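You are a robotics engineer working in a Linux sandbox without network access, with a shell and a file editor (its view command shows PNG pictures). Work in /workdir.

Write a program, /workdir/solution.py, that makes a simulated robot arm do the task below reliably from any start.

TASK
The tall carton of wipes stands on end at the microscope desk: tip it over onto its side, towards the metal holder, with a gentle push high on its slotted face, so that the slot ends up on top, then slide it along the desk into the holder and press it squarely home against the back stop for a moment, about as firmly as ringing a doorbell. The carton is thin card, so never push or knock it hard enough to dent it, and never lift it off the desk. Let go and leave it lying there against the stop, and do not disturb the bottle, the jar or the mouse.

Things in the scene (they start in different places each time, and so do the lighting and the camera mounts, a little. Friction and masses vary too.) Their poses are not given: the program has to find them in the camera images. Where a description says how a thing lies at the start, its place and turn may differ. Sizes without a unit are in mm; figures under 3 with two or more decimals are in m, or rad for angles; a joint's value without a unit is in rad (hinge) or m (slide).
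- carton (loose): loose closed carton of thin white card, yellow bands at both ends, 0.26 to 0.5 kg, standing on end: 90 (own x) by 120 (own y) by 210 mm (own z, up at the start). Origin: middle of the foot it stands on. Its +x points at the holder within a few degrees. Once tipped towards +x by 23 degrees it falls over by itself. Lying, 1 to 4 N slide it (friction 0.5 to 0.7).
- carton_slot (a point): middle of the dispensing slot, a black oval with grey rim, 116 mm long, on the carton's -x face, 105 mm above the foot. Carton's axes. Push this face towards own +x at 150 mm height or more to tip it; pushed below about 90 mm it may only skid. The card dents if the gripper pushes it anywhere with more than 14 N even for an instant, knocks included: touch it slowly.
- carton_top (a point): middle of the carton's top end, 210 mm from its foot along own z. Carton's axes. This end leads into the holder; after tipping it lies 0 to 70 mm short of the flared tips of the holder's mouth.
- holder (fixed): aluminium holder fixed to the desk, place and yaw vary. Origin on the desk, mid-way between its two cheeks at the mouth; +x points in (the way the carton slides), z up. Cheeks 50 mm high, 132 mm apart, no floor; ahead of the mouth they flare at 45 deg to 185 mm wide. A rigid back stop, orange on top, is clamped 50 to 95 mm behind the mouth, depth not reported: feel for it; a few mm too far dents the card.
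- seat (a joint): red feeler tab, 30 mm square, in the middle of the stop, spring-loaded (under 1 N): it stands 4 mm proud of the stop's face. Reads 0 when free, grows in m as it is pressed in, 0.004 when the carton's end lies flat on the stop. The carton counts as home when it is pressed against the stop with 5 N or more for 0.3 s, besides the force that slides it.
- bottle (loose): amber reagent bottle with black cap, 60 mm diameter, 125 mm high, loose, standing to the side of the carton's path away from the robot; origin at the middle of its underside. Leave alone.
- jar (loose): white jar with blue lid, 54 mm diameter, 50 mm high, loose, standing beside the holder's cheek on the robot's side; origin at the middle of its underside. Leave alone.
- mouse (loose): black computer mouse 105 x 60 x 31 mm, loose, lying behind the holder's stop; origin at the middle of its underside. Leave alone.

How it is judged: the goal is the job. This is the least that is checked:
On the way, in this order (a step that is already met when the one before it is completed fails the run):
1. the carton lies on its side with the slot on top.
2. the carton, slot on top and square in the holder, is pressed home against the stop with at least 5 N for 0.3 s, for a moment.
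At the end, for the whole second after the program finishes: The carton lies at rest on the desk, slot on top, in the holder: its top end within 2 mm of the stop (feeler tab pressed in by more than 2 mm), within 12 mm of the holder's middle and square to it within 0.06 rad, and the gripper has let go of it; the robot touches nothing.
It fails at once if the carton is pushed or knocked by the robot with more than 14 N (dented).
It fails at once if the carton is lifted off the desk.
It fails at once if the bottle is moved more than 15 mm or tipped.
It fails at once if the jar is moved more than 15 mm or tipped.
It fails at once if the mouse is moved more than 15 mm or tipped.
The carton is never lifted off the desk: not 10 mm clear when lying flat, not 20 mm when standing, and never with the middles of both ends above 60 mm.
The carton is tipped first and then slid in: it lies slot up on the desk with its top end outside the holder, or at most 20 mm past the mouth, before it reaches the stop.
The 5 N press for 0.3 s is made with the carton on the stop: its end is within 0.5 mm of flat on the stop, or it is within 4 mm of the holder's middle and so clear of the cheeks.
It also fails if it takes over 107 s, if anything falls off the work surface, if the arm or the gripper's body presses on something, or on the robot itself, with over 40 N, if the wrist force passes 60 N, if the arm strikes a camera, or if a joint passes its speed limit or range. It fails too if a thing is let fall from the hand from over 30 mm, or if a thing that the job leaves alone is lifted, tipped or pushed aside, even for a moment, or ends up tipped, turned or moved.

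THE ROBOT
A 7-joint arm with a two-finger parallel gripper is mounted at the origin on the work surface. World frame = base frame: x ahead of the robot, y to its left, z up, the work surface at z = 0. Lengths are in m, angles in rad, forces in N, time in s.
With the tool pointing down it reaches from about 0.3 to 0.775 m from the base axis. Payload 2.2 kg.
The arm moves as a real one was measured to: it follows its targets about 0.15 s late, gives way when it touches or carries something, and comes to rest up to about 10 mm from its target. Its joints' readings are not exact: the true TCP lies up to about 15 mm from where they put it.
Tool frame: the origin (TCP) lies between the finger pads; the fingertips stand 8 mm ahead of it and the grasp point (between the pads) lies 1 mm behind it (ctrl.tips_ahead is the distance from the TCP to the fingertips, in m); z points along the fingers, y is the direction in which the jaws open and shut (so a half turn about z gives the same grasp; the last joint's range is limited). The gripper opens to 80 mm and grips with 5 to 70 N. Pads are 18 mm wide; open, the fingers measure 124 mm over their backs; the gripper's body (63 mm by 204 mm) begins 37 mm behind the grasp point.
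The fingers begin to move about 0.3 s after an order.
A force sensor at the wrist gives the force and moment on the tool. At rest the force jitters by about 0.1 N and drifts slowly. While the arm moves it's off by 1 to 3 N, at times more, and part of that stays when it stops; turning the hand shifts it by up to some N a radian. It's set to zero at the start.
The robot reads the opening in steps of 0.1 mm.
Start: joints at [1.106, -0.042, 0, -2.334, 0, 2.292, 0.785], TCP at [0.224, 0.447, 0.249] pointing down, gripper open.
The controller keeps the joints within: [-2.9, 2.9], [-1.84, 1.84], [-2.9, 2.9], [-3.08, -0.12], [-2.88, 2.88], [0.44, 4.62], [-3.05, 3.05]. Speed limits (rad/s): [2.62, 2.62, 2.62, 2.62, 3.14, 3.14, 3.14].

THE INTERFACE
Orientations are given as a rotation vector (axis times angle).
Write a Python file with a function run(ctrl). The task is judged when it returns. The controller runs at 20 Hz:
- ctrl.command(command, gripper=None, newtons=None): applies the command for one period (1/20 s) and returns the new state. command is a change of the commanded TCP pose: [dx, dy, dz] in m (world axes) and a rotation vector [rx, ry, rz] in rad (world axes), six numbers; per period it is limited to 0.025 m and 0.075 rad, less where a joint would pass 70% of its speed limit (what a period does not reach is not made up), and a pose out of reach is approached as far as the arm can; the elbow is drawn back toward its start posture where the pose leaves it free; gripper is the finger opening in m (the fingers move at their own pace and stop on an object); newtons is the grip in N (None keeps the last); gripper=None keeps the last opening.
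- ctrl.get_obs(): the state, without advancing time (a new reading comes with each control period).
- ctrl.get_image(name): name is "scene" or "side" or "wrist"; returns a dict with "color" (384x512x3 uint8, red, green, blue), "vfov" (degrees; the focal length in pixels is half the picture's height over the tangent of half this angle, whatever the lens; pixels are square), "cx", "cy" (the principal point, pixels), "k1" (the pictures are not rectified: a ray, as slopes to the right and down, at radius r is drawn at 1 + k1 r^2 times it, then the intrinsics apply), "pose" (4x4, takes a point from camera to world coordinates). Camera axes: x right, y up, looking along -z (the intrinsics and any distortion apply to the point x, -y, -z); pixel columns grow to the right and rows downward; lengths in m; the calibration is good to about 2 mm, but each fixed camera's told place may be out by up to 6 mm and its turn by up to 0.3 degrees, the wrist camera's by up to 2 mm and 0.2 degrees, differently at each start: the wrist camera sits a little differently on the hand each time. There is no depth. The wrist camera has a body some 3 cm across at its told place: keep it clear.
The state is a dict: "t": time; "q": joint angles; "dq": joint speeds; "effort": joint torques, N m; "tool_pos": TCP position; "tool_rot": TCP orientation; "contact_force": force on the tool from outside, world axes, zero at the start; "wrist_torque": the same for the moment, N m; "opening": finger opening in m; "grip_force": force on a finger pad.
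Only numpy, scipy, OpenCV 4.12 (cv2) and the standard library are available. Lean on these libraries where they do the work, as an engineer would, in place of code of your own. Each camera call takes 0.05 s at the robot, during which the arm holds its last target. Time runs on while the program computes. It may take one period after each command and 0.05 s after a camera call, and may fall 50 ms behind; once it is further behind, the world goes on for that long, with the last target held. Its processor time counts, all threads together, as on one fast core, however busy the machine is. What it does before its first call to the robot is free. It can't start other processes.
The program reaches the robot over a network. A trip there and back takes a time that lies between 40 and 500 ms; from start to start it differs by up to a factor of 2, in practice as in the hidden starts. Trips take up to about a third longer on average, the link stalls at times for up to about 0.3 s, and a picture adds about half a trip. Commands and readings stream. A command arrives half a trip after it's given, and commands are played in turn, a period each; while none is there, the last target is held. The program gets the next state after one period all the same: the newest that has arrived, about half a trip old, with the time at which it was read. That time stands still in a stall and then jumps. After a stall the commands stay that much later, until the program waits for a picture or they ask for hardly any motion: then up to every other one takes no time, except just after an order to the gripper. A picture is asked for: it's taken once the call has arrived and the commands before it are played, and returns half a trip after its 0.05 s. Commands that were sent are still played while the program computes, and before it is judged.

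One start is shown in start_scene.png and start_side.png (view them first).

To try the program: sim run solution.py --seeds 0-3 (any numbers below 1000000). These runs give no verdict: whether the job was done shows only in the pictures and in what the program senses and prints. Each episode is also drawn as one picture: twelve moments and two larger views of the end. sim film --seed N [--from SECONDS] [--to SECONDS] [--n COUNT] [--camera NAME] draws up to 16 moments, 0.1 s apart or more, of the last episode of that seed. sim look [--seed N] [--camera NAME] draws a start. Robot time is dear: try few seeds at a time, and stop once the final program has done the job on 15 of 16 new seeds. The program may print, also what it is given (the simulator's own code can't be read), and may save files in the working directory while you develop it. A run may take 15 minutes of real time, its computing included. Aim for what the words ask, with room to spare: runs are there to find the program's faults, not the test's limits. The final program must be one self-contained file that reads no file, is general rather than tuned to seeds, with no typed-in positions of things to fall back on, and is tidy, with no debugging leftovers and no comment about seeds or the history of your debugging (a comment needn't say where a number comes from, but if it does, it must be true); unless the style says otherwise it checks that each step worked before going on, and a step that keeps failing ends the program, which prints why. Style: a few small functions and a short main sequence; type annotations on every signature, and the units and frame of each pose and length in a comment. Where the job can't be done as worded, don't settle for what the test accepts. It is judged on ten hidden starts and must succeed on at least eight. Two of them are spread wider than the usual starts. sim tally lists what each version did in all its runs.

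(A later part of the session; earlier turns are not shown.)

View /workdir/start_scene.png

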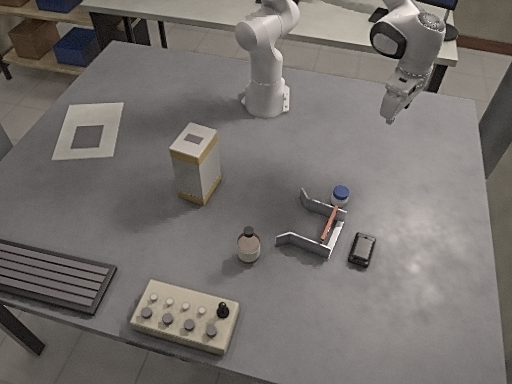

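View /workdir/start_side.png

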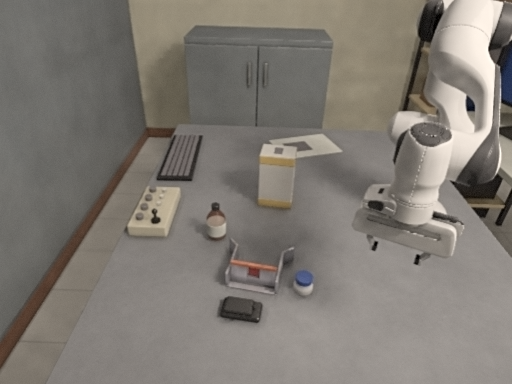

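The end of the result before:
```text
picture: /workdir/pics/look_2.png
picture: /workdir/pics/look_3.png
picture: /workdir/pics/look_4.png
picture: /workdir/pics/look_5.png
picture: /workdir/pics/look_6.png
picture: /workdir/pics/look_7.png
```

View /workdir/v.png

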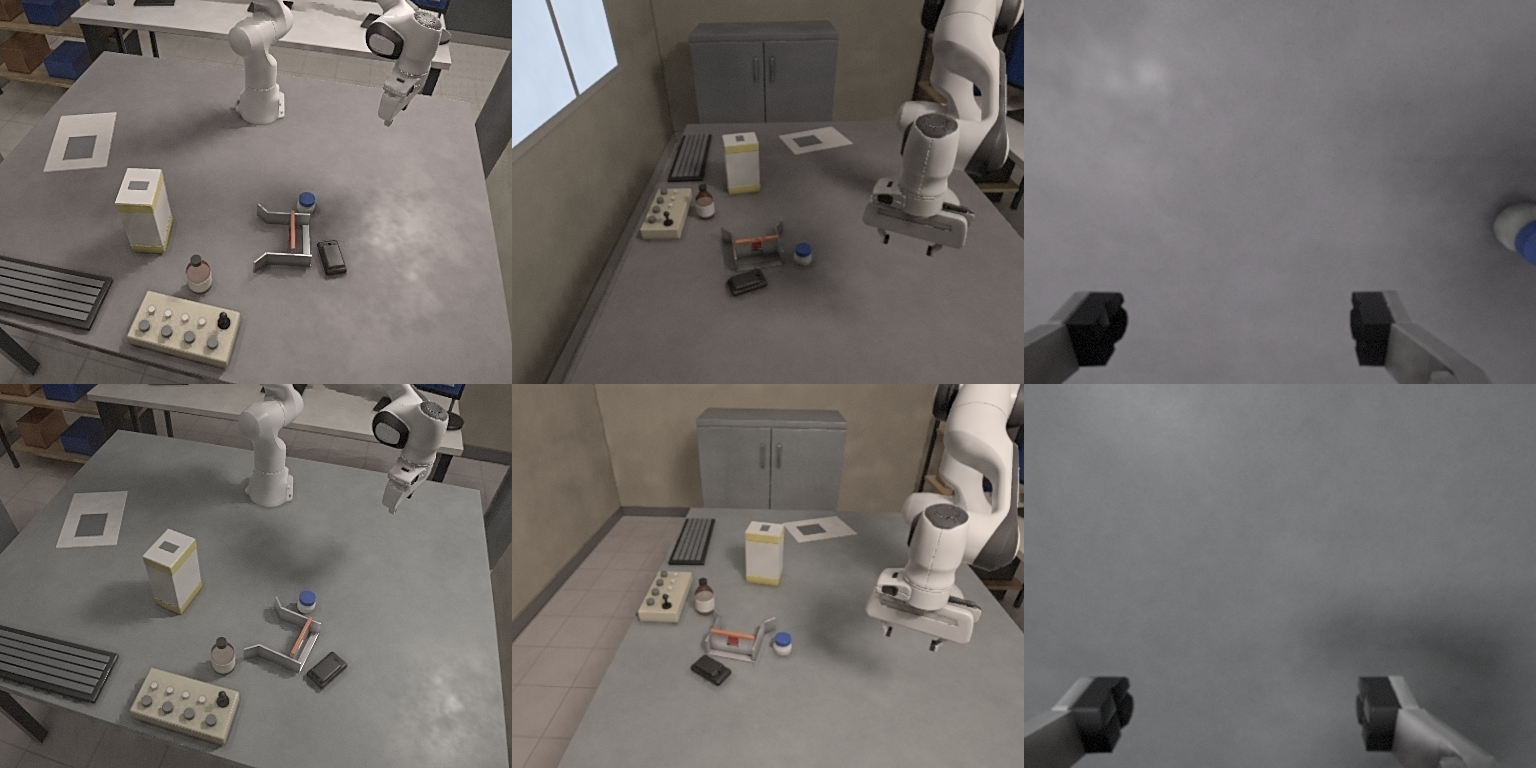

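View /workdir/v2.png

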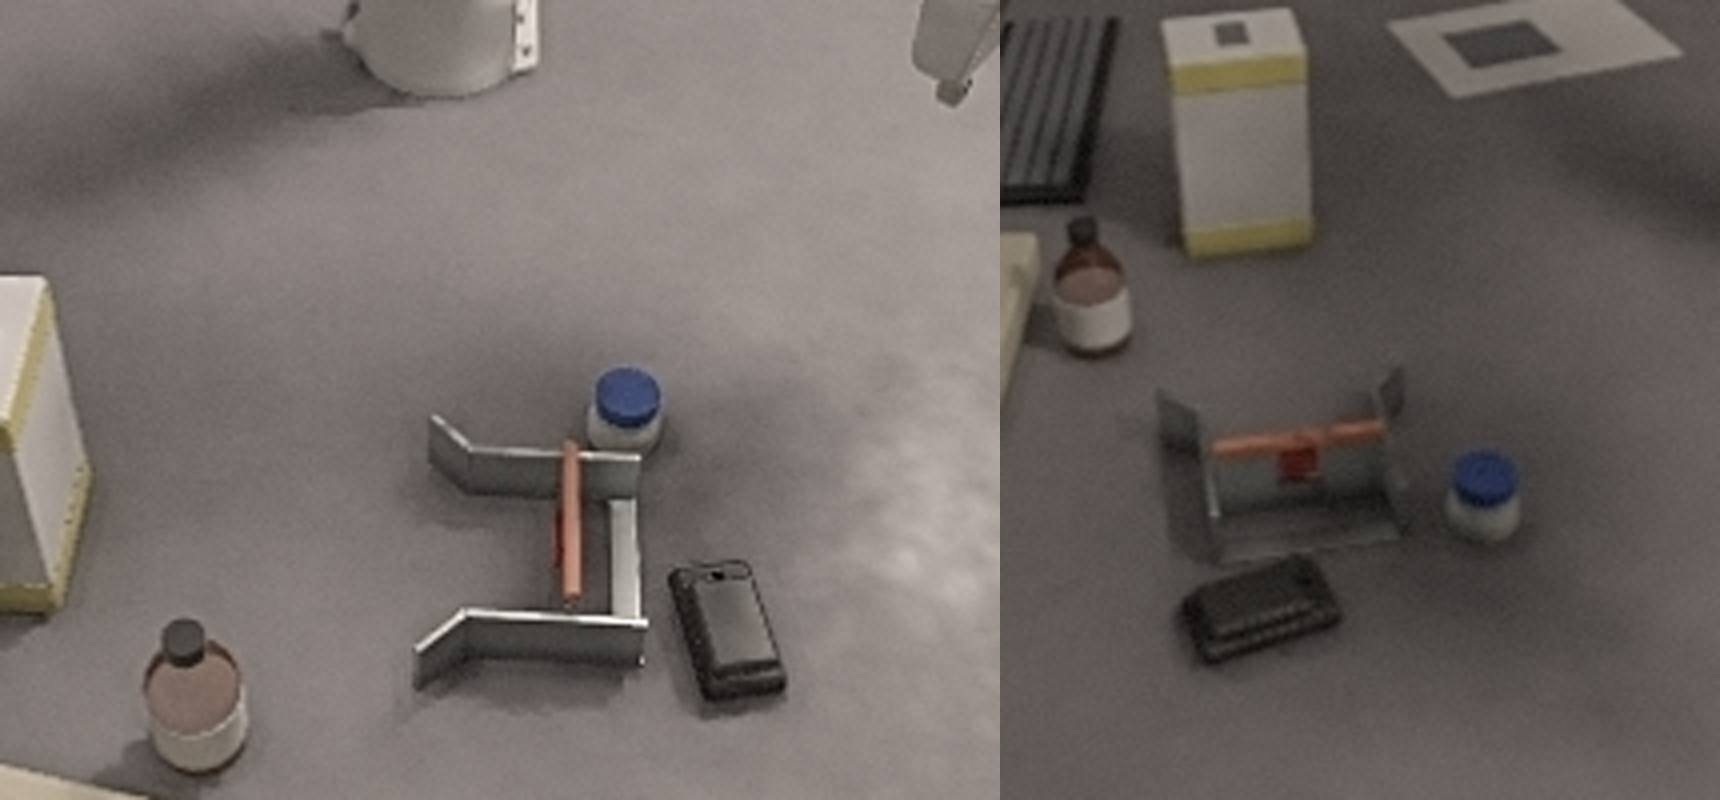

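```bash
cd /workdir; python3 -c "
import cv2,numpy as np
im=[cv2.imread(f'pics/look_{i}.png') for i in range(2,8)]
cv2.imwrite('v.png',np.vstack([np.hstack(im[:3]),np.hstack(im[3:])]))"
```

View /workdir/v.png

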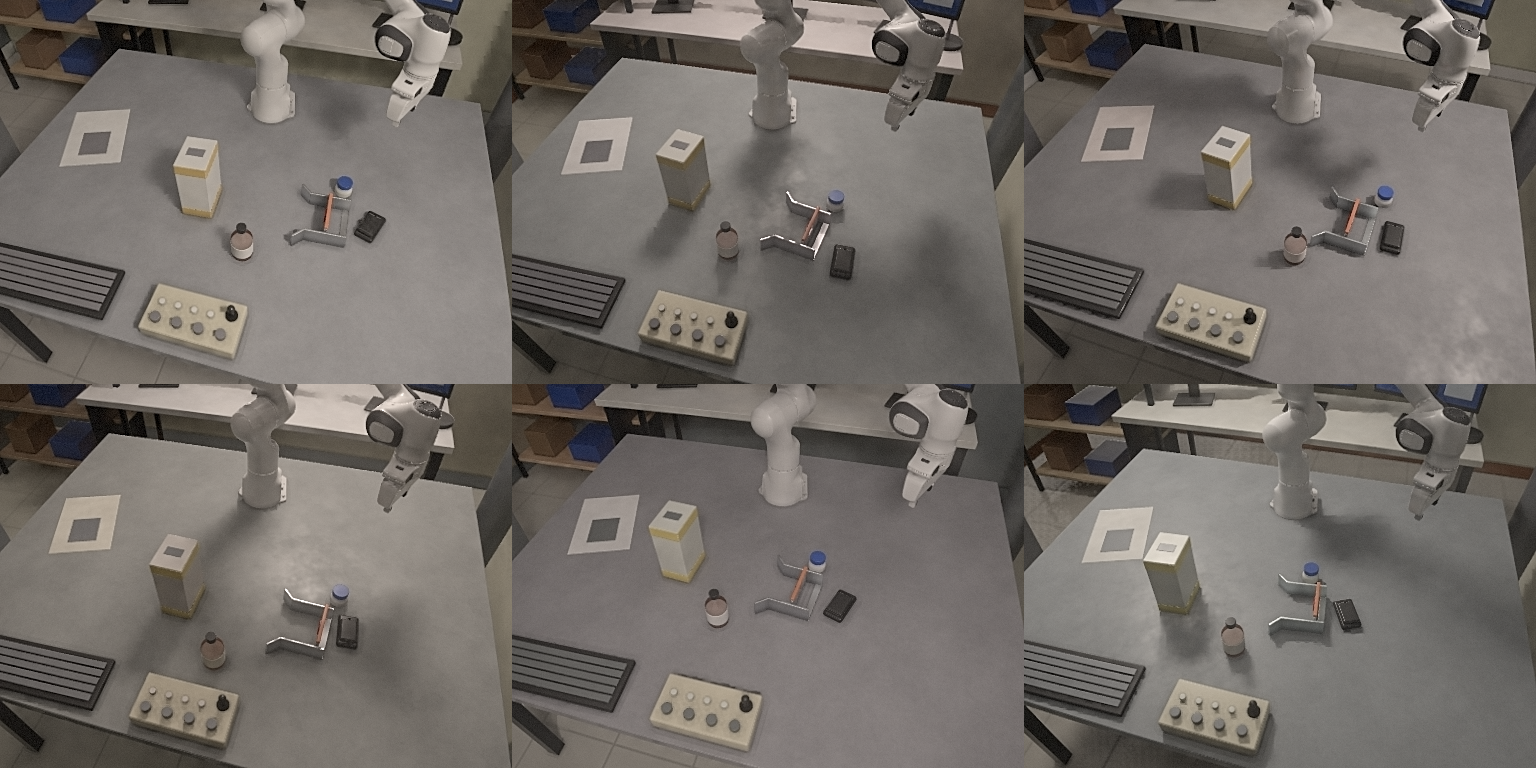

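```bash
cd /workdir; cat > geo.py <<'E'
import numpy as np,cv2,pickle
from scipy.spatial.transform import Rotation as R
from scipy.optimize import least_squares
def ray(im,uv):
    f=192/np.tan(np.radians(im['vfov'])/2)
    K=np.array([[f,0,im['cx']],[0,f,im['cy']],[0,0,1]])
    s=cv2.undistortPoints(np.array(uv,float).reshape(-1,1,2),K,np.array([im['k1'],0,0,0]))[:,0]
    return np.c_[s[:,0],-s[:,1],-np.ones(len(s))]@im['pose'][:3,:3].T
def onz(im,uv,z):
    d=ray(im,uv);o=im['pose'][:3,3]
    return o+d*((z-o[2])/d[:,2])[:,None]
DH=[(0,.333,0),(0,0,-1),(0,.316,1),(.0825,0,1),(-.0825,.384,-1),(0,0,1),(.088,0,1)]
def fk(q):
    T=np.eye(4)
    for (a,d,al),t in zip(DH,q):
        al*=np.pi/2;c,s,ca,sa=np.cos(t),np.sin(t),np.cos(al),np.sin(al)
        T=T@np.array([[c,-s,0,a],[s*ca,c*ca,-sa,-d*sa],[s*sa,c*sa,ca,d*ca],[0,0,0,1]])
    E=np.eye(4);E[:3,:3]=R.from_euler('z',-np.pi/4).as_matrix();E[2,3]=.107+.1034
    return T@E
q0=np.array([1.106,-.042,0,-2.334,0,2.292,.785])
def ori(yaw,tilt): return R.from_euler('ZYX',[yaw,-tilt,np.pi])
def ik(p,r):
    def f(q):
        T=fk(q);return np.r_[T[:3,3]-p,.3*(R.from_matrix(T[:3,:3])*r.inv()).as_rotvec(),.003*q[2]]
    s=least_squares(f,[0,.3,0,-2,0,2.3,-1],bounds=([-2.9,-1.84,-2.9,-3.08,-2.88,.44,-3.05],[2.9,1.84,2.9,-.12,2.88,4.62,3.05]))
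    return s.x.round(2),np.linalg.norm(s.fun[:6]).round(4)
if __name__=='__main__':
    d=pickle.load(open('d/s0.pkl','rb'))
    T=fk(d['obs']['q']);print(T[:3,3],d['obs']['tool_pos'],(np.linalg.inv(T)@d['wrist']['pose']).round(4))
    print(onz(d['scene'],[[142,182]],.21),onz(d['side'],[[228,138]],.21),onz(d['scene'],[[292,210],[293,250]],.07),onz(d['side'],[[224,242],[265,237]],.07))
    for p,y in (([.65,-.32,.18],105),([.7,-.35,.18],110),([.45,-.3,.18],72),([.65,-.22,.04],105),([.55,0,.04],90),([.55,-.05,.3],90)):
        for t in (30,45): print(p,y,t,ik(np.array(p),ori(np.radians(y),np.radians(t))))
    rows=[]
    for i in (0,1):
        d=pickle.load(open(f'd/s{i}.pkl','rb'))
        L=[cv2.cvtColor(d[n]['color'],cv2.COLOR_RGB2LAB).astype(float) for n in ('scene','side')]
        rows.append(np.hstack([np.clip((l[...,c]-120)*6,0,255) for c in (2,1) for l in L]))
    cv2.imwrite('v.png',np.vstack(rows))
E
python3 geo.py
```

View /workdir/v.png

```text
[0.22378105 0.44625119 0.24941126] [0.22378049 0.44625008 0.24861126] [[ 4.000e-04  9.304e-01  3.664e-01  8.130e-02]
 [ 1.000e+00 -6.000e-04  4.000e-04  1.500e-02]
 [ 6.000e-04  3.664e-01 -9.304e-01 -8.310e-02]
 [ 0.000e+00  0.000e+00  0.000e+00  1.000e+00]]
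[[ 0.61892684 -0.16042274  0.21      ]] [[ 0.62155733 -0.16605007  0.21      ]] [[0.50119067 0.208427   0.07      ]
 [0.63141887 0.23431493 0.07      ]] [[0.6162076  0.23628808 0.07      ]
 [0.49623923 0.21629881 0.07      ]]
[0.65, -0.32, 0.18] 105 30 (array([-0.57,  1.18,  0.  , -0.55,  0.35,  1.35, -1.6 ]), np.float64(0.0))
[0.65, -0.32, 0.18] 105 45 (array([-0.76,  1.3 ,  0.54, -0.47,  0.06,  1.22, -1.48]), np.float64(0.0301))
[0.7, -0.35, 0.18] 110 30 (array([-0.65,  1.25,  0.34, -0.47,  0.02,  1.4 , -1.6 ]), np.float64(0.0511))
[0.7, -0.35, 0.18] 110 45 (array([-0.74,  1.3 ,  0.54, -0.47,  0.02,  1.29, -1.55]), np.float64(0.0848))
[0.45, -0.3, 0.18] 72 30 (array([-0.73,  0.3 , -0.  , -2.07,  0.55,  2.07, -1.54]), np.float64(0.0))
[0.45, -0.3, 0.18] 72 45 (array([-0.8 ,  0.4 , -0.  , -1.97,  0.71,  1.85, -1.66]), np.float64(0.0))
[0.65, -0.22, 0.04] 105 30 (array([-0.43,  1.03, -0.  , -1.19,  0.41,  1.85, -1.67]), np.float64(0.0))
[0.65, -0.22, 0.04] 105 45 (array([-0.49,  1.29,  0.  , -0.77,  0.54,  1.47, -1.65]), np.float64(0.0))
[0.55, 0, 0.04] 90 30 (array([-0.1 ,  0.57,  0.  , -2.09,  0.84,  2.41, -1.59]), np.float64(0.0))
[0.55, 0, 0.04] 90 45 (array([-0.19,  0.64,  0.  , -2.01,  0.99,  2.16, -1.76]), np.float64(0.0))
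[0.55, -0.05, 0.3] 90 30 (array([-0.25,  0.12, -0.  , -2.02,  0.55,  1.94, -1.28]), np.float64(0.0))
[0.55, -0.05, 0.3] 90 45 (array([-0.33,  0.19,  0.  , -1.97,  0.75,  1.77, -1.42]), np.float64(0.0))
[ WARN:0@3.271] global loadsave.cpp:1063 imwrite_ Unsupported depth image for selected encoder is fallbacked to CV_8U.
```

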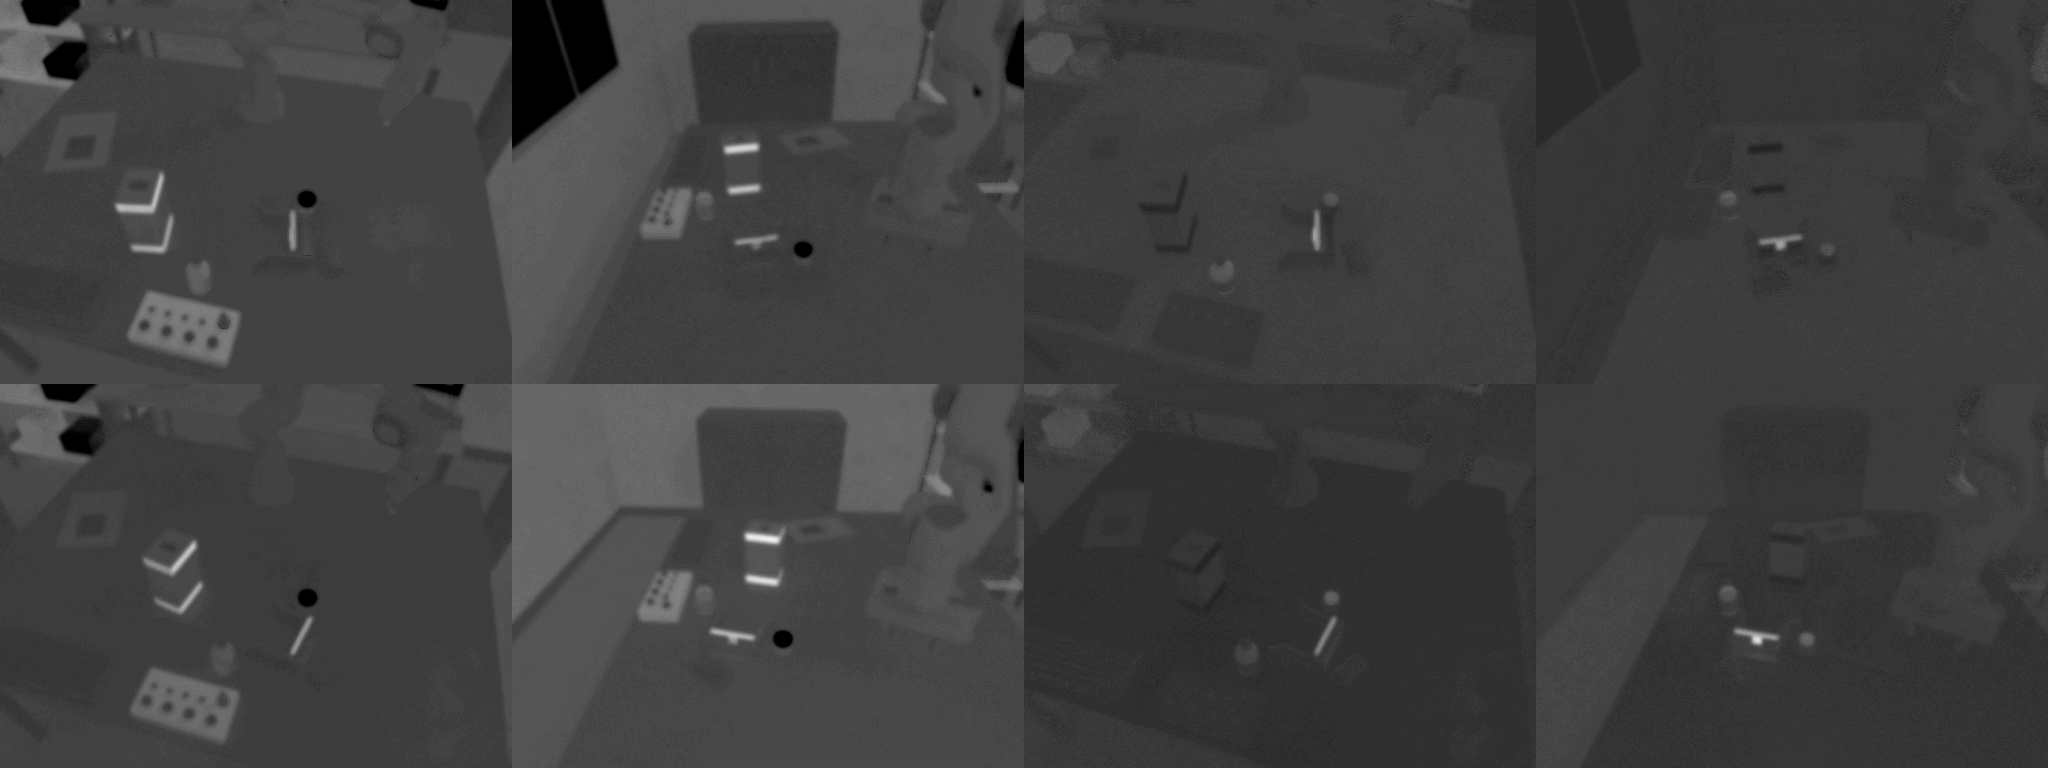

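```bash
cd /workdir; cat > ex1.py <<'E'
import numpy as np, pickle
from scipy.spatial.transform import Rotation as R
def ori(yaw,tilt): return R.from_euler('ZYX',[yaw,-np.radians(tilt),np.pi])
def run(ctrl):
    o=ctrl.get_obs(); S={'p':o['tool_pos'].copy(),'r':R.from_rotvec(o['tool_rot'])}
    log=[];ims=[]
    def step(p,r,g=None):
        o=ctrl.command(np.r_[p-S['p'],(r*S['r'].inv()).as_rotvec()],gripper=g);S['p']=p.copy();S['r']=r
        log.append(np.r_[o['t'],p,o['tool_pos'],o['contact_force'],(R.from_rotvec(o['tool_rot'])*r.inv()).as_rotvec(),o['wrist_torque']]);return o
    def hold(n,g=None):
        for _ in range(n):o=step(S['p'],S['r'],g)
        return o
    def move(p,r,v=.2):
        p=np.array(p);p0,r0=S['p'],S['r'];w=(r*r0.inv()).as_rotvec()
        n=int(20*max(1.5*np.linalg.norm(p-p0)/v,1.5*np.linalg.norm(w)/.8,.4))
        for i in range(1,n+1):
            s=i/n;s=s*s*(3-2*s);step(p0+s*(p-p0),R.from_rotvec(s*w)*r0)
        o=hold(14);print(round(o['t'],1),(1e3*(o['tool_pos']-p)).round(1),np.degrees(log[-1][10:13]).round(2),o['contact_force'].round(2))
    def snap():
        ims.append({n:ctrl.get_image(n) for n in ('wrist','scene','side')});ims[-1]['obs']=ctrl.get_obs()
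    c=np.array([.620,-.163,0]);h=np.array([.562,.223,0]);yaw=np.arctan2(*(h-c)[1::-1]);u=(h-c)/np.linalg.norm(h-c);Z=np.array([0,0,1.])
    hold(2,.06)
    move(h-.03*u+.22*Z,ori(yaw,10));snap()
    move(h-.16*u+.16*Z,ori(yaw,38));snap()
    move(h-.16*u+.32*Z,ori(yaw,15))
    move(c-.10*u+.30*Z,ori(yaw,15));snap()
    move(c-.085*u+.18*Z,ori(yaw,15));snap()
    move(c-.055*u+.18*Z,ori(yaw,15),.03)
    for th in np.linspace(0,np.radians(32),120):
        step(c+u*(.035-.09*np.cos(th)+.18*np.sin(th))+Z*(.09*np.sin(th)+.18*np.cos(th)),S['r'])
    hold(20)
    move(c+.10*u+.28*Z,ori(yaw,38));snap()
    move(c+.0*u+.20*Z,ori(yaw,38));snap()
    move(c+.0*u+.045*Z,ori(yaw,38),.1);snap()
    p=S['p'].copy()
    for i in range(130): step(p+u*.00075*i,S['r'])
    hold(20);snap()
    f0=log[-1][7:10]@u
    p=S['p'].copy()
    for i in range(800):
        o=step(p+u*.0002*i,S['r'])
        if f0-o['contact_force']@u>4.5: break
    hold(30);snap()
    p=S['p'].copy()
    for i in range(60): step(p-u*.0003*i,S['r'])
    hold(20);snap()
    pickle.dump((np.array(log),ims,u),open('/workdir/d/ex1.pkl','wb'))
E
sim run ex1.py --seeds 0; python3 -c "
import pickle,cv2,numpy as np
L,ims,u=pickle.load(open('d/ex1.pkl','rb'))
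w=[i['wrist']['color'] for i in ims][:9]
cv2.imwrite('v.png',np.vstack([np.hstack(w[i:i+3]) for i in (0,3,6)])[:,:,::-1])
import matplotlib; print('mpl')"
```

View /workdir/v.png

```text
seed 0: ran (53.41 s)
  peaks (forces smoothed over 0.04 s; joint_speed as a share of its limit): {'wrist_N': 7.83, 'joint_speed': 0.32}
  printed:
    3.9 [-1.2 -0.5 -0.4] [-0.46 -1.11 -0.82] [-0.77  0.08 -0.3 ]
    6.5 [-1.4  0.  -1.2] [-1.44 -0.32 -0.45] [-0.82 -0.25  0.65]
    9.2 [ 3.   2.3 -1.7] [ 1.1  -1.13  0.29] [-0.53 -0.03  0.21]
    12.3 [ 0.4  3.6 -0.5] [-0.12 -1.01 -0.82] [-0.67  0.2   0.09]
    14.7 [-0.6  3.4 -1. ] [ 0.75  0.82 -0.73] [-0.62  0.04  0.28]
    17.7 [ 2.8  1.2 -2.8] [1.45 0.39 0.63] [-0.62 -0.25  0.32]
    26.1 [ 0.5 -0.7 -3. ] [-2.09 -0.08 -0.61] [-0.41 -0.19  0.79]
    28.6 [ 1.2  2.1 -0.6] [-0.43 -0.68 -1.39] [-0.37 -0.09  0.52]
    32.5 [-3.9  3.6  3.2] [ 0.04  0.88 -0.4 ] [-0.52  0.38  0.83]
seed 0 drawn, picture: /workdir/pics/film_3_0.png
1 run
Traceback (most recent call last):
  File "<string>", line 6, in <module>
    import matplotlib; print('mpl')
    ^^^^^^^^^^^^^^^^^
ModuleNotFoundError: No module named 'matplotlib'
```

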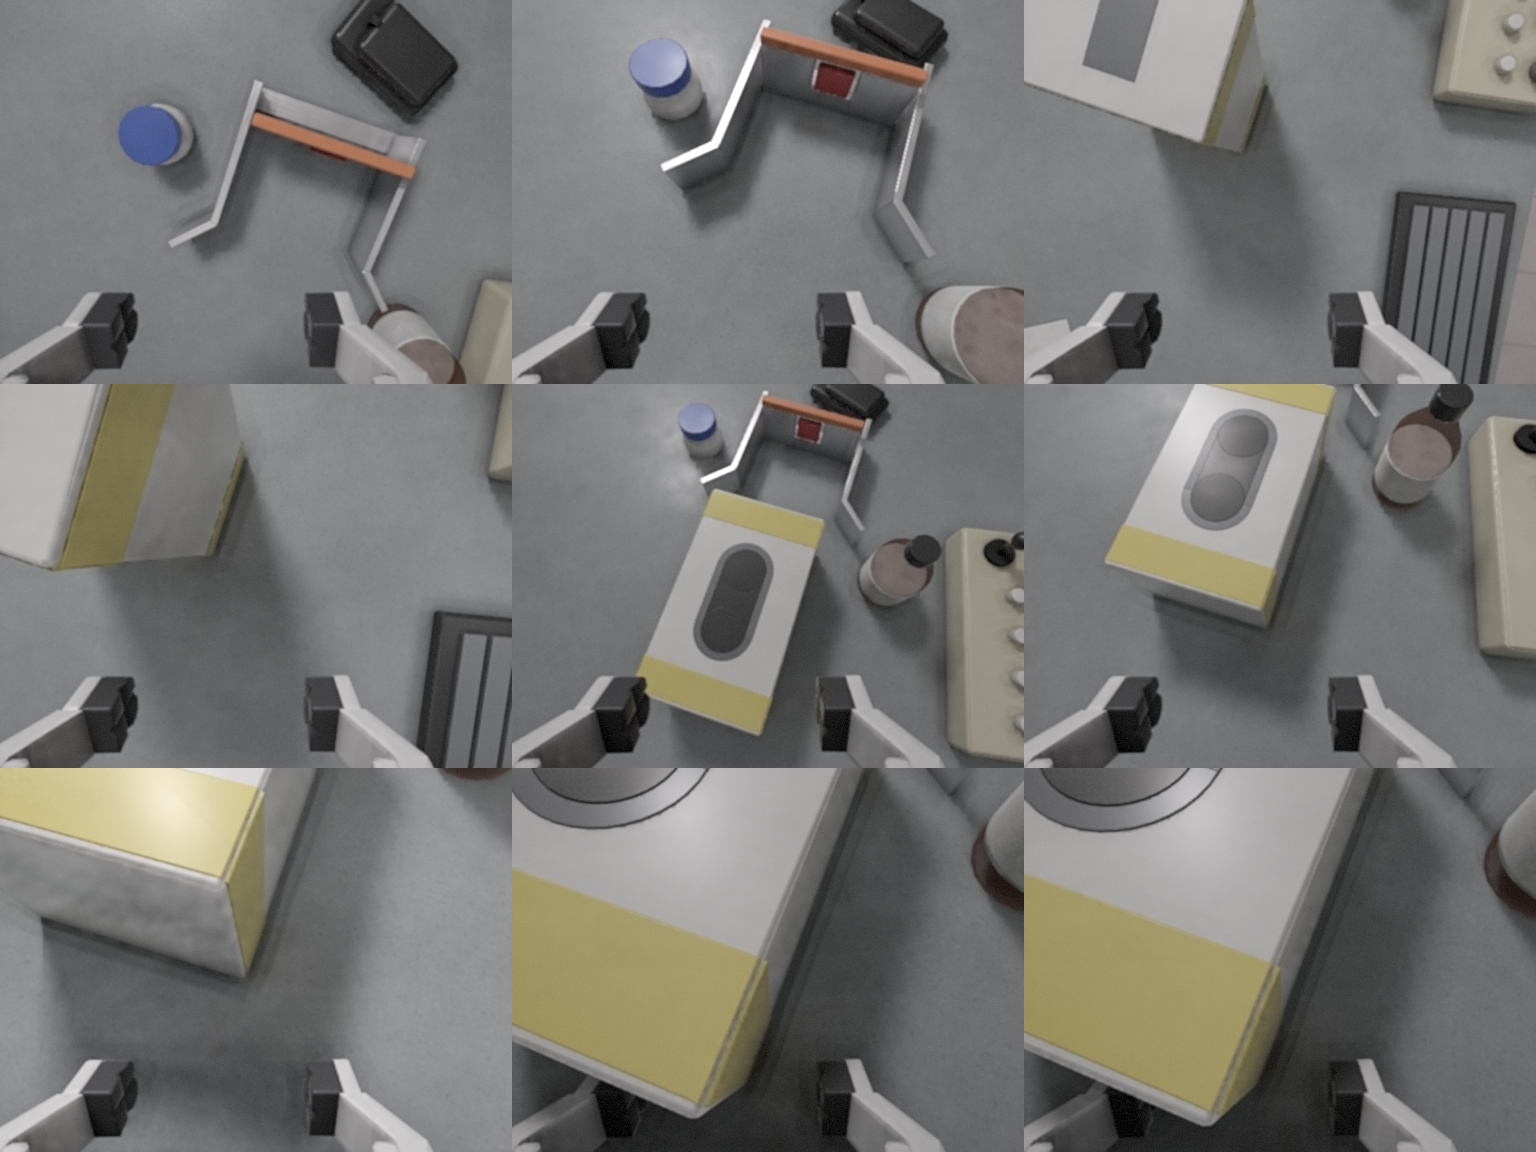

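```bash
cd /workdir; cat > a.py <<'E'
from geo import *
np.set_printoptions(linewidth=200,suppress=True,precision=4)
L,ims,u=pickle.load(open('d/ex1.pkl','rb'))
print(ims[0]['scene']['pose'][:3,3],[pickle.load(open(f'd/s{i}.pkl','rb'))['scene']['pose'][:3,3] for i in (0,1)])
def tri(obs):
    A=0;b=0
    for im,uv in obs:
        d=ray(im,[uv])[0];d/=np.linalg.norm(d);P=np.eye(3)-np.outer(d,d);A=A+P;b=b+P@im['pose'][:3,3]
    return np.linalg.solve(A,b)
W=[i['wrist'] for i in ims]
print('bar L',tri([(W[0],(253,119)),(W[1],(251,33)),(W[4],(252,15))]),'R',tri([(W[0],(414,173)),(W[1],(413,73)),(W[4],(353,41))]))
print('mouth L',tri([(W[0],(215,223)),(W[1],(204,145)),(W[4],(223,85))]),'R',tri([(W[0],(366,273)),(W[1],(386,201)),(W[4],(334,117))]))
print('carton',onz(W[4],[(202,107),(311,136),(305,164),(192,131),(138,272),(260,316),(249,347),(126,300)],.09))
print(onz(W[6],[(226,113),(262,22)],.09))
c=[cv2.resize(W[0]['color'][60:260,220:460],None,fx=3,fy=3),cv2.resize(W[1]['color'][0:200,210:450],None,fx=3,fy=3)]
c2=[cv2.resize(W[4]['color'][0:200,160:400],None,fx=3,fy=3),cv2.resize(ims[4]['scene']['color'][160:310,150:330],None,fx=4,fy=4)]
cv2.imwrite('v.png',np.vstack([np.hstack(c),np.hstack(c2)])[:,:,::-1])
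v=np.array([-u[1],u[0],0])
for r in L[L[:,0]>17][::5]: print('%.2f'%r[0],np.round([1e3*r[1:4]@u,1e3*(r[4:7]-r[1:4])@u,1e3*(r[4:7]-r[1:4])@v,1e3*(r[6]-r[3]),r[7:10]@u,r[7:10]@v,r[9],*np.degrees(r[10:13])],2))
E
python3 a.py
```

View /workdir/v.png

View /workdir/pics/film_3_0.png

```text
[1.2309 0.2877 0.9991] [array([1.2337, 0.2663, 0.9607]), array([1.2309, 0.2877, 0.9991])]
bar L [0.5658 0.2614 0.0608] R [0.6923 0.2372 0.068 ]
mouth L [0.5433 0.1688 0.0449] R [0.6812 0.1424 0.0507]
carton [[ 0.5346  0.1093  0.09  ]
 [ 0.65    0.0924  0.09  ]
 [ 0.6471  0.0618  0.09  ]
 [ 0.5295  0.0813  0.09  ]
 [ 0.5072 -0.0622  0.09  ]
 [ 0.6226 -0.084   0.09  ]
 [ 0.6166 -0.1101  0.09  ]
 [ 0.5022 -0.0874  0.09  ]]
[[ 0.6148 -0.1041  0.09  ]
 [ 0.6199 -0.0739  0.09  ]]
17.01 [-308.32   -1.41   -3.57   -2.82   -0.41    0.39    0.45    1.54    0.42    0.66]
17.27 [-308.32    0.81   -3.11   -2.72    0.08    0.54    0.41    1.52    0.39    0.64]
17.51 [-308.32    0.8    -2.95   -2.77   -0.19    0.56    0.19    1.47    0.38    0.63]
17.77 [-307.47   -0.04   -2.97   -3.21   -0.06    0.77    0.22    1.44    0.39    0.63]
18.02 [-303.21   -3.97   -3.07   -5.18    0.02    0.98   -0.08    1.43    0.4     0.63]
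18.27 [-298.91   -4.23   -3.63   -5.11   -0.08    0.64    0.02    1.55    0.4     0.65]
18.52 [-294.56   -4.41   -3.38   -4.7    -0.01    0.79    0.33    1.62    0.39    0.64]
18.76 [-290.17   -5.2    -3.32   -4.87   -0.58    0.32    0.19    1.64    0.33    0.64]
19.02 [-285.74   -5.97   -3.82   -4.55   -1.37   -0.05   -0.      1.6     0.22    0.64]
19.27 [-281.27   -6.23   -4.16   -3.73   -0.97    0.22    0.62    1.52    0.18    0.65]
19.52 [-276.77   -6.18   -3.76   -3.72   -1.21    0.26    1.15    1.51    0.27    0.68]
19.77 [-272.23   -6.03   -3.35   -3.87   -0.88    0.21    0.78    1.48    0.37    0.72]
20.02 [-267.67   -6.04   -3.28   -3.8    -0.51    0.31    0.15    1.43    0.41    0.75]
20.27 [-263.08   -6.09   -3.19   -3.75   -0.96    0.32    0.57    1.38    0.46    0.78]
20.52 [-258.46   -6.14   -3.09   -3.66   -0.69    0.6     0.62    1.32    0.5     0.81]
20.77 [-253.82   -6.18   -3.     -3.58   -0.33    0.73    0.34    1.25    0.55    0.85]
21.02 [-249.16   -6.25   -2.87   -3.52   -0.21    0.53    0.52    1.19    0.6     0.88]
21.27 [-244.49   -6.29   -2.77   -3.45   -0.17    0.06    0.73    1.12    0.64    0.92]
21.51 [-239.8    -6.52   -2.66   -3.42    0.08    0.59    0.11    1.05    0.69    0.95]
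21.77 [-235.1    -6.43   -2.54   -3.34    0.41    0.02    0.79    0.97    0.74    0.99]
22.02 [-230.39   -6.49   -2.43   -3.29    0.09    0.34    0.4     0.89    0.78    1.03]
22.27 [-225.67   -6.56   -2.31   -3.24    0.06    0.38    0.86    0.81    0.83    1.06]
22.51 [-220.95   -6.78   -2.2    -3.2     0.17    0.54    0.68    0.73    0.87    1.11]
22.77 [-216.23   -6.69   -2.08   -3.16   -0.14    0.62    0.69    0.64    0.92    1.15]
23.02 [-211.51   -6.76   -1.95   -3.15    0.47    0.96    0.56    0.55    0.96    1.19]
23.27 [-206.79   -6.86   -1.86   -3.09    0.1     0.8     0.5     0.47    1.      1.23]
23.52 [-202.08   -7.     -1.78   -3.01    0.87    0.56    0.19    0.37    1.03    1.27]
23.77 [-199.26   -5.27   -1.7    -3.13    0.54    0.57    0.76    0.28    1.06    1.31]
24.02 [-199.26   -1.56   -1.59   -3.44    0.58    0.65   -0.01    0.19    1.06    1.33]
24.27 [-199.26   -1.47   -1.51   -3.32    0.07    0.46    0.3     0.17    1.03    1.33]
24.52 [-199.26   -1.46   -1.51   -3.34    0.03    0.54    0.35    0.17    1.03    1.33]
24.77 [-197.02   -3.71   -1.5    -7.22    0.08    0.5     0.24   -0.94    0.85    1.33]
25.02 [-178.58  -21.32   -2.2   -38.07   -0.49    0.92   -0.45   -9.73   -0.76    1.12]
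25.27 [-158.09  -25.74   -3.78  -49.41   -1.63    0.54    0.37  -14.41   -1.85   -0.43]
25.52 [-153.32  -10.6    -1.36  -17.02   -1.56   -0.06   -0.13   -6.9    -0.69   -0.72]
25.76 [-153.32   -2.38   -0.25   -3.58    0.31    0.56    1.17   -2.39   -0.09   -0.71]
26.02 [-153.32   -0.78   -0.36   -3.02    0.      0.55    0.64   -2.11   -0.07   -0.61]
26.92 [-160.01    5.85   -0.37    2.65   -0.07    0.55    0.6    -2.03   -0.11   -0.62]
27.30 [-191.57   37.41   -0.36   27.89   -0.02    0.47    0.52   -2.03   -0.11   -0.63]
27.55 [-229.7    67.85    2.11   52.7     1.54   -0.03    0.5    -1.71   -0.04   -0.8 ]
27.80 [-252.52   56.86    5.57   43.78    1.23   -0.46    0.8    -0.59   -0.06   -1.45]
28.05 [-253.32   20.84    4.24   13.09   -0.35    0.44    1.6    -0.32   -0.27   -1.72]
28.30 [-253.32    2.4     0.22   -2.56   -0.1     0.74    0.25   -0.34   -0.57   -1.79]
28.55 [-253.32    1.94   -1.53   -0.57   -0.04    0.38    0.52   -0.43   -0.68   -1.39]
29.75 [-253.32    2.35   -1.3     4.61    0.21    0.3     0.62   -0.62   -0.67   -1.04]
30.00 [-253.32    2.52   -0.64   15.95    0.19    0.47    0.34   -0.59   -0.48   -0.92]
30.15 [-253.32    3.13    0.75   29.6    -0.04    1.19    1.32   -0.35    0.02   -0.83]
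30.50 [-253.32    4.71    3.46   35.9     0.09    0.31    0.34    0.35    0.96   -0.59]
30.75 [-253.32    3.77    2.98   49.51    0.96    1.66    1.18    0.15    0.91   -0.56]
31.00 [-253.32    4.03    3.2    45.43    0.49    0.81    1.04    0.29    1.06   -0.54]
31.25 [-253.32    4.23    3.66   42.21    0.41   -0.21   -0.24    0.22    1.05   -0.54]
31.50 [-253.32    4.88    4.85   33.53    0.75    1.31    1.1     0.14    1.06   -0.56]
31.75 [-253.32    4.97    5.01   21.08    0.92    0.54    1.17    0.08    1.04   -0.55]
31.99 [-253.32    4.83    4.61    8.      0.14    0.38    0.49    0.05    1.04   -0.53]
32.25 [-253.32    4.59    3.81    2.55    0.11    0.33    0.33    0.05    1.01   -0.48]
32.50 [-253.32    4.12    3.31    3.24    0.46    0.46    0.83    0.04    0.88   -0.4 ]
33.71 [-250.32    1.13    3.43    3.43    0.      0.54    0.87    0.09    0.82   -0.26]
33.96 [-246.57   -0.79    2.49    3.46   -0.21    0.56    1.15    0.21    0.74   -0.15]
34.21 [-242.82   -1.65    0.97    3.31   -0.03    0.55    0.71    0.38    0.62    0.02]
34.46 [-239.07   -2.04    0.32    2.39   -0.01    0.35    0.71    0.51    0.56    0.13]
34.71 [-235.32   -2.29   -0.29    1.26   -0.2     0.56    0.94    0.62    0.48    0.23]
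34.96 [-231.57   -2.59   -0.88    0.19   -0.43    0.54    0.65    0.73    0.41    0.33]
35.21 [-227.82   -2.88   -1.46   -0.86   -0.01    0.47    0.91    0.84    0.34    0.43]
35.46 [-224.07   -3.15   -2.01   -1.88   -0.39    0.94    0.87    0.95    0.27    0.53]
35.71 [-220.32   -3.43   -2.53   -2.89   -0.01    0.64    0.58    1.06    0.2     0.63]
35.96 [-216.57   -3.68   -2.7    -3.25   -0.09    0.5     0.84    1.13    0.14    0.74]
36.21 [-212.82   -3.91   -2.47   -3.08   -0.58    0.76    0.6     1.15    0.08    0.87]
36.46 [-209.07   -4.11   -2.18   -3.11   -0.34    0.61    0.6     1.17    0.03    0.98]
36.71 [-205.32   -4.29   -1.94   -3.1    -0.07    0.68    0.46    1.18    0.02    1.04]
36.96 [-201.57   -4.5    -1.69   -3.08    0.1     0.23    0.91    1.19    0.03    1.08]
37.21 [-197.82   -4.63   -1.51   -3.13   -0.61    0.28    0.75    1.15    0.05    1.15]
37.46 [-194.07   -5.62   -1.65   -3.17   -1.88    0.4     0.84    0.97   -0.01    1.19]
37.71 [-190.32   -7.59   -1.26   -3.13   -2.23    0.48    1.03    0.81   -0.07    1.22]
37.96 [-186.57   -7.48   -1.07   -3.19   -2.14    0.24    1.2     0.71   -0.02    1.35]
38.21 [-182.82   -7.74   -0.88   -3.22   -2.35    0.38    1.26    0.61    0.01    1.44]
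38.46 [-179.07   -7.94   -0.72   -3.26   -2.26    0.4     1.34    0.51    0.05    1.53]
38.71 [-175.32   -8.15   -0.55   -3.3    -2.13    0.38    1.02    0.41    0.08    1.62]
38.96 [-171.57   -8.23   -0.46   -3.33   -1.87    0.13    1.31    0.36    0.1     1.67]
39.21 [-167.82   -8.24   -0.43   -3.34   -1.8     1.01    1.12    0.36    0.11    1.68]
39.46 [-164.07   -8.19   -0.44   -3.37   -1.76    0.92    1.52    0.37    0.11    1.68]
39.71 [-160.32   -8.18   -0.45   -3.38   -2.33    0.32    1.1     0.38    0.11    1.68]
39.96 [-156.57   -8.15   -0.47   -3.39   -1.85    0.87    1.13    0.38    0.11    1.68]
40.21 [-156.57   -4.43   -0.48   -3.4    -2.      0.47    1.25    0.38    0.11    1.68]
40.46 [-156.57   -3.54   -0.43   -3.36   -1.9     0.59    1.2     0.34    0.09    1.65]
40.71 [-156.57   -3.54   -0.46   -3.34   -2.08    0.78    1.07    0.34    0.08    1.64]
40.96 [-156.57   -3.54   -0.46   -3.35   -2.17    0.59    1.21    0.34    0.08    1.63]
41.99 [-155.77   -4.23   -0.46   -3.37   -1.86    0.66    1.15    0.37    0.09    1.61]
42.24 [-154.77   -4.94   -0.4    -3.37   -2.01    0.29    1.11    0.4     0.1     1.59]
42.48 [-153.77   -4.9    -0.38   -3.38   -2.38    0.58    0.96    0.41    0.11    1.6 ]
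42.74 [-152.77   -4.86   -0.37   -3.38   -2.26    0.56    1.09    0.4     0.1     1.62]
42.98 [-151.77   -4.96   -0.35   -3.38   -1.98    0.46    1.24    0.4     0.1     1.62]
43.24 [-150.77   -5.71   -0.36   -3.34   -2.77    0.76    1.13    0.34    0.06    1.61]
43.49 [-149.77   -6.52   -0.4    -3.29   -3.35    0.6     1.18    0.27    0.01    1.6 ]
43.74 [-148.77   -7.36   -0.41   -3.25   -4.04    0.79    1.24    0.2    -0.04    1.59]
43.88 [-147.77   -8.28   -0.42   -3.24   -4.56    0.66    1.3     0.16   -0.06    1.59]
44.24 [-146.77   -9.14   -0.44   -3.18   -5.21    0.73    1.45    0.07   -0.13    1.57]
44.49 [-145.77  -10.     -0.47   -3.14   -5.84    0.79    1.38    0.01   -0.17    1.57]
44.74 [-144.77  -10.86   -0.49   -3.1    -6.51    1.01    1.09   -0.06   -0.22    1.56]
44.99 [-144.17  -11.34   -0.52   -3.06   -7.21    0.84    1.32   -0.13   -0.27    1.54]
45.24 [-144.17  -11.22   -0.54   -3.02   -7.99    0.97    1.46   -0.2    -0.32    1.53]
45.48 [-144.17  -11.24   -0.54   -2.99   -7.83    0.95    1.42   -0.23   -0.34    1.52]
45.74 [-144.17  -11.25   -0.54   -2.99   -7.89    0.97    1.36   -0.23   -0.34    1.52]
45.99 [-144.17  -11.23   -0.54   -3.     -7.78    1.02    1.46   -0.23   -0.34    1.52]
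46.24 [-144.17  -11.22   -0.54   -2.99   -7.93    0.9     1.37   -0.23   -0.34    1.52]
47.33 [-144.47  -10.93   -0.54   -2.99   -7.72    0.9     1.24   -0.23   -0.34    1.53]
47.58 [-145.97   -9.44   -0.53   -3.     -7.79    0.94    1.42   -0.23   -0.34    1.52]
47.83 [-147.47   -7.96   -0.57   -2.98   -7.62    1.      1.32   -0.24   -0.34    1.52]
48.08 [-148.97   -6.56   -0.55   -2.98   -6.86    0.97    1.27   -0.24   -0.34    1.51]
48.32 [-150.47   -5.22   -0.5    -3.01   -6.1     0.89    1.24   -0.26   -0.34    1.5 ]
48.58 [-151.97   -3.89   -0.45   -3.03   -5.2     0.59    1.5    -0.26   -0.34    1.48]
48.83 [-153.47   -2.59   -0.41   -3.07   -4.22    0.46    1.51   -0.25   -0.33    1.43]
49.08 [-154.97   -1.31   -0.35   -3.11   -3.48    0.26    1.79   -0.24   -0.32    1.38]
49.33 [-156.47   -0.02   -0.29   -3.17   -2.2     0.26    1.8    -0.24   -0.31    1.34]
49.58 [-157.97    1.22   -0.22   -3.23   -1.47    0.36    1.54   -0.24   -0.3     1.29]
49.83 [-159.47    2.35   -0.06   -3.35   -0.6     0.45    1.22   -0.26   -0.29    1.27]
50.08 [-160.97    3.3     0.17   -3.51   -0.01    0.22    0.5    -0.29   -0.27    1.23]
50.33 [-161.87    2.98    0.39   -3.67    0.14    0.57    0.59   -0.37   -0.26    1.15]
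50.58 [-161.87    1.83    0.25   -3.55    0.06    0.45    0.75   -0.44   -0.29    1.07]
50.73 [-161.87    1.81    0.25   -3.54    0.2     0.62    0.73   -0.44   -0.29    1.07]
51.08 [-161.87    1.82    0.25   -3.55    0.15    0.41    0.68   -0.44   -0.29    1.07]
```

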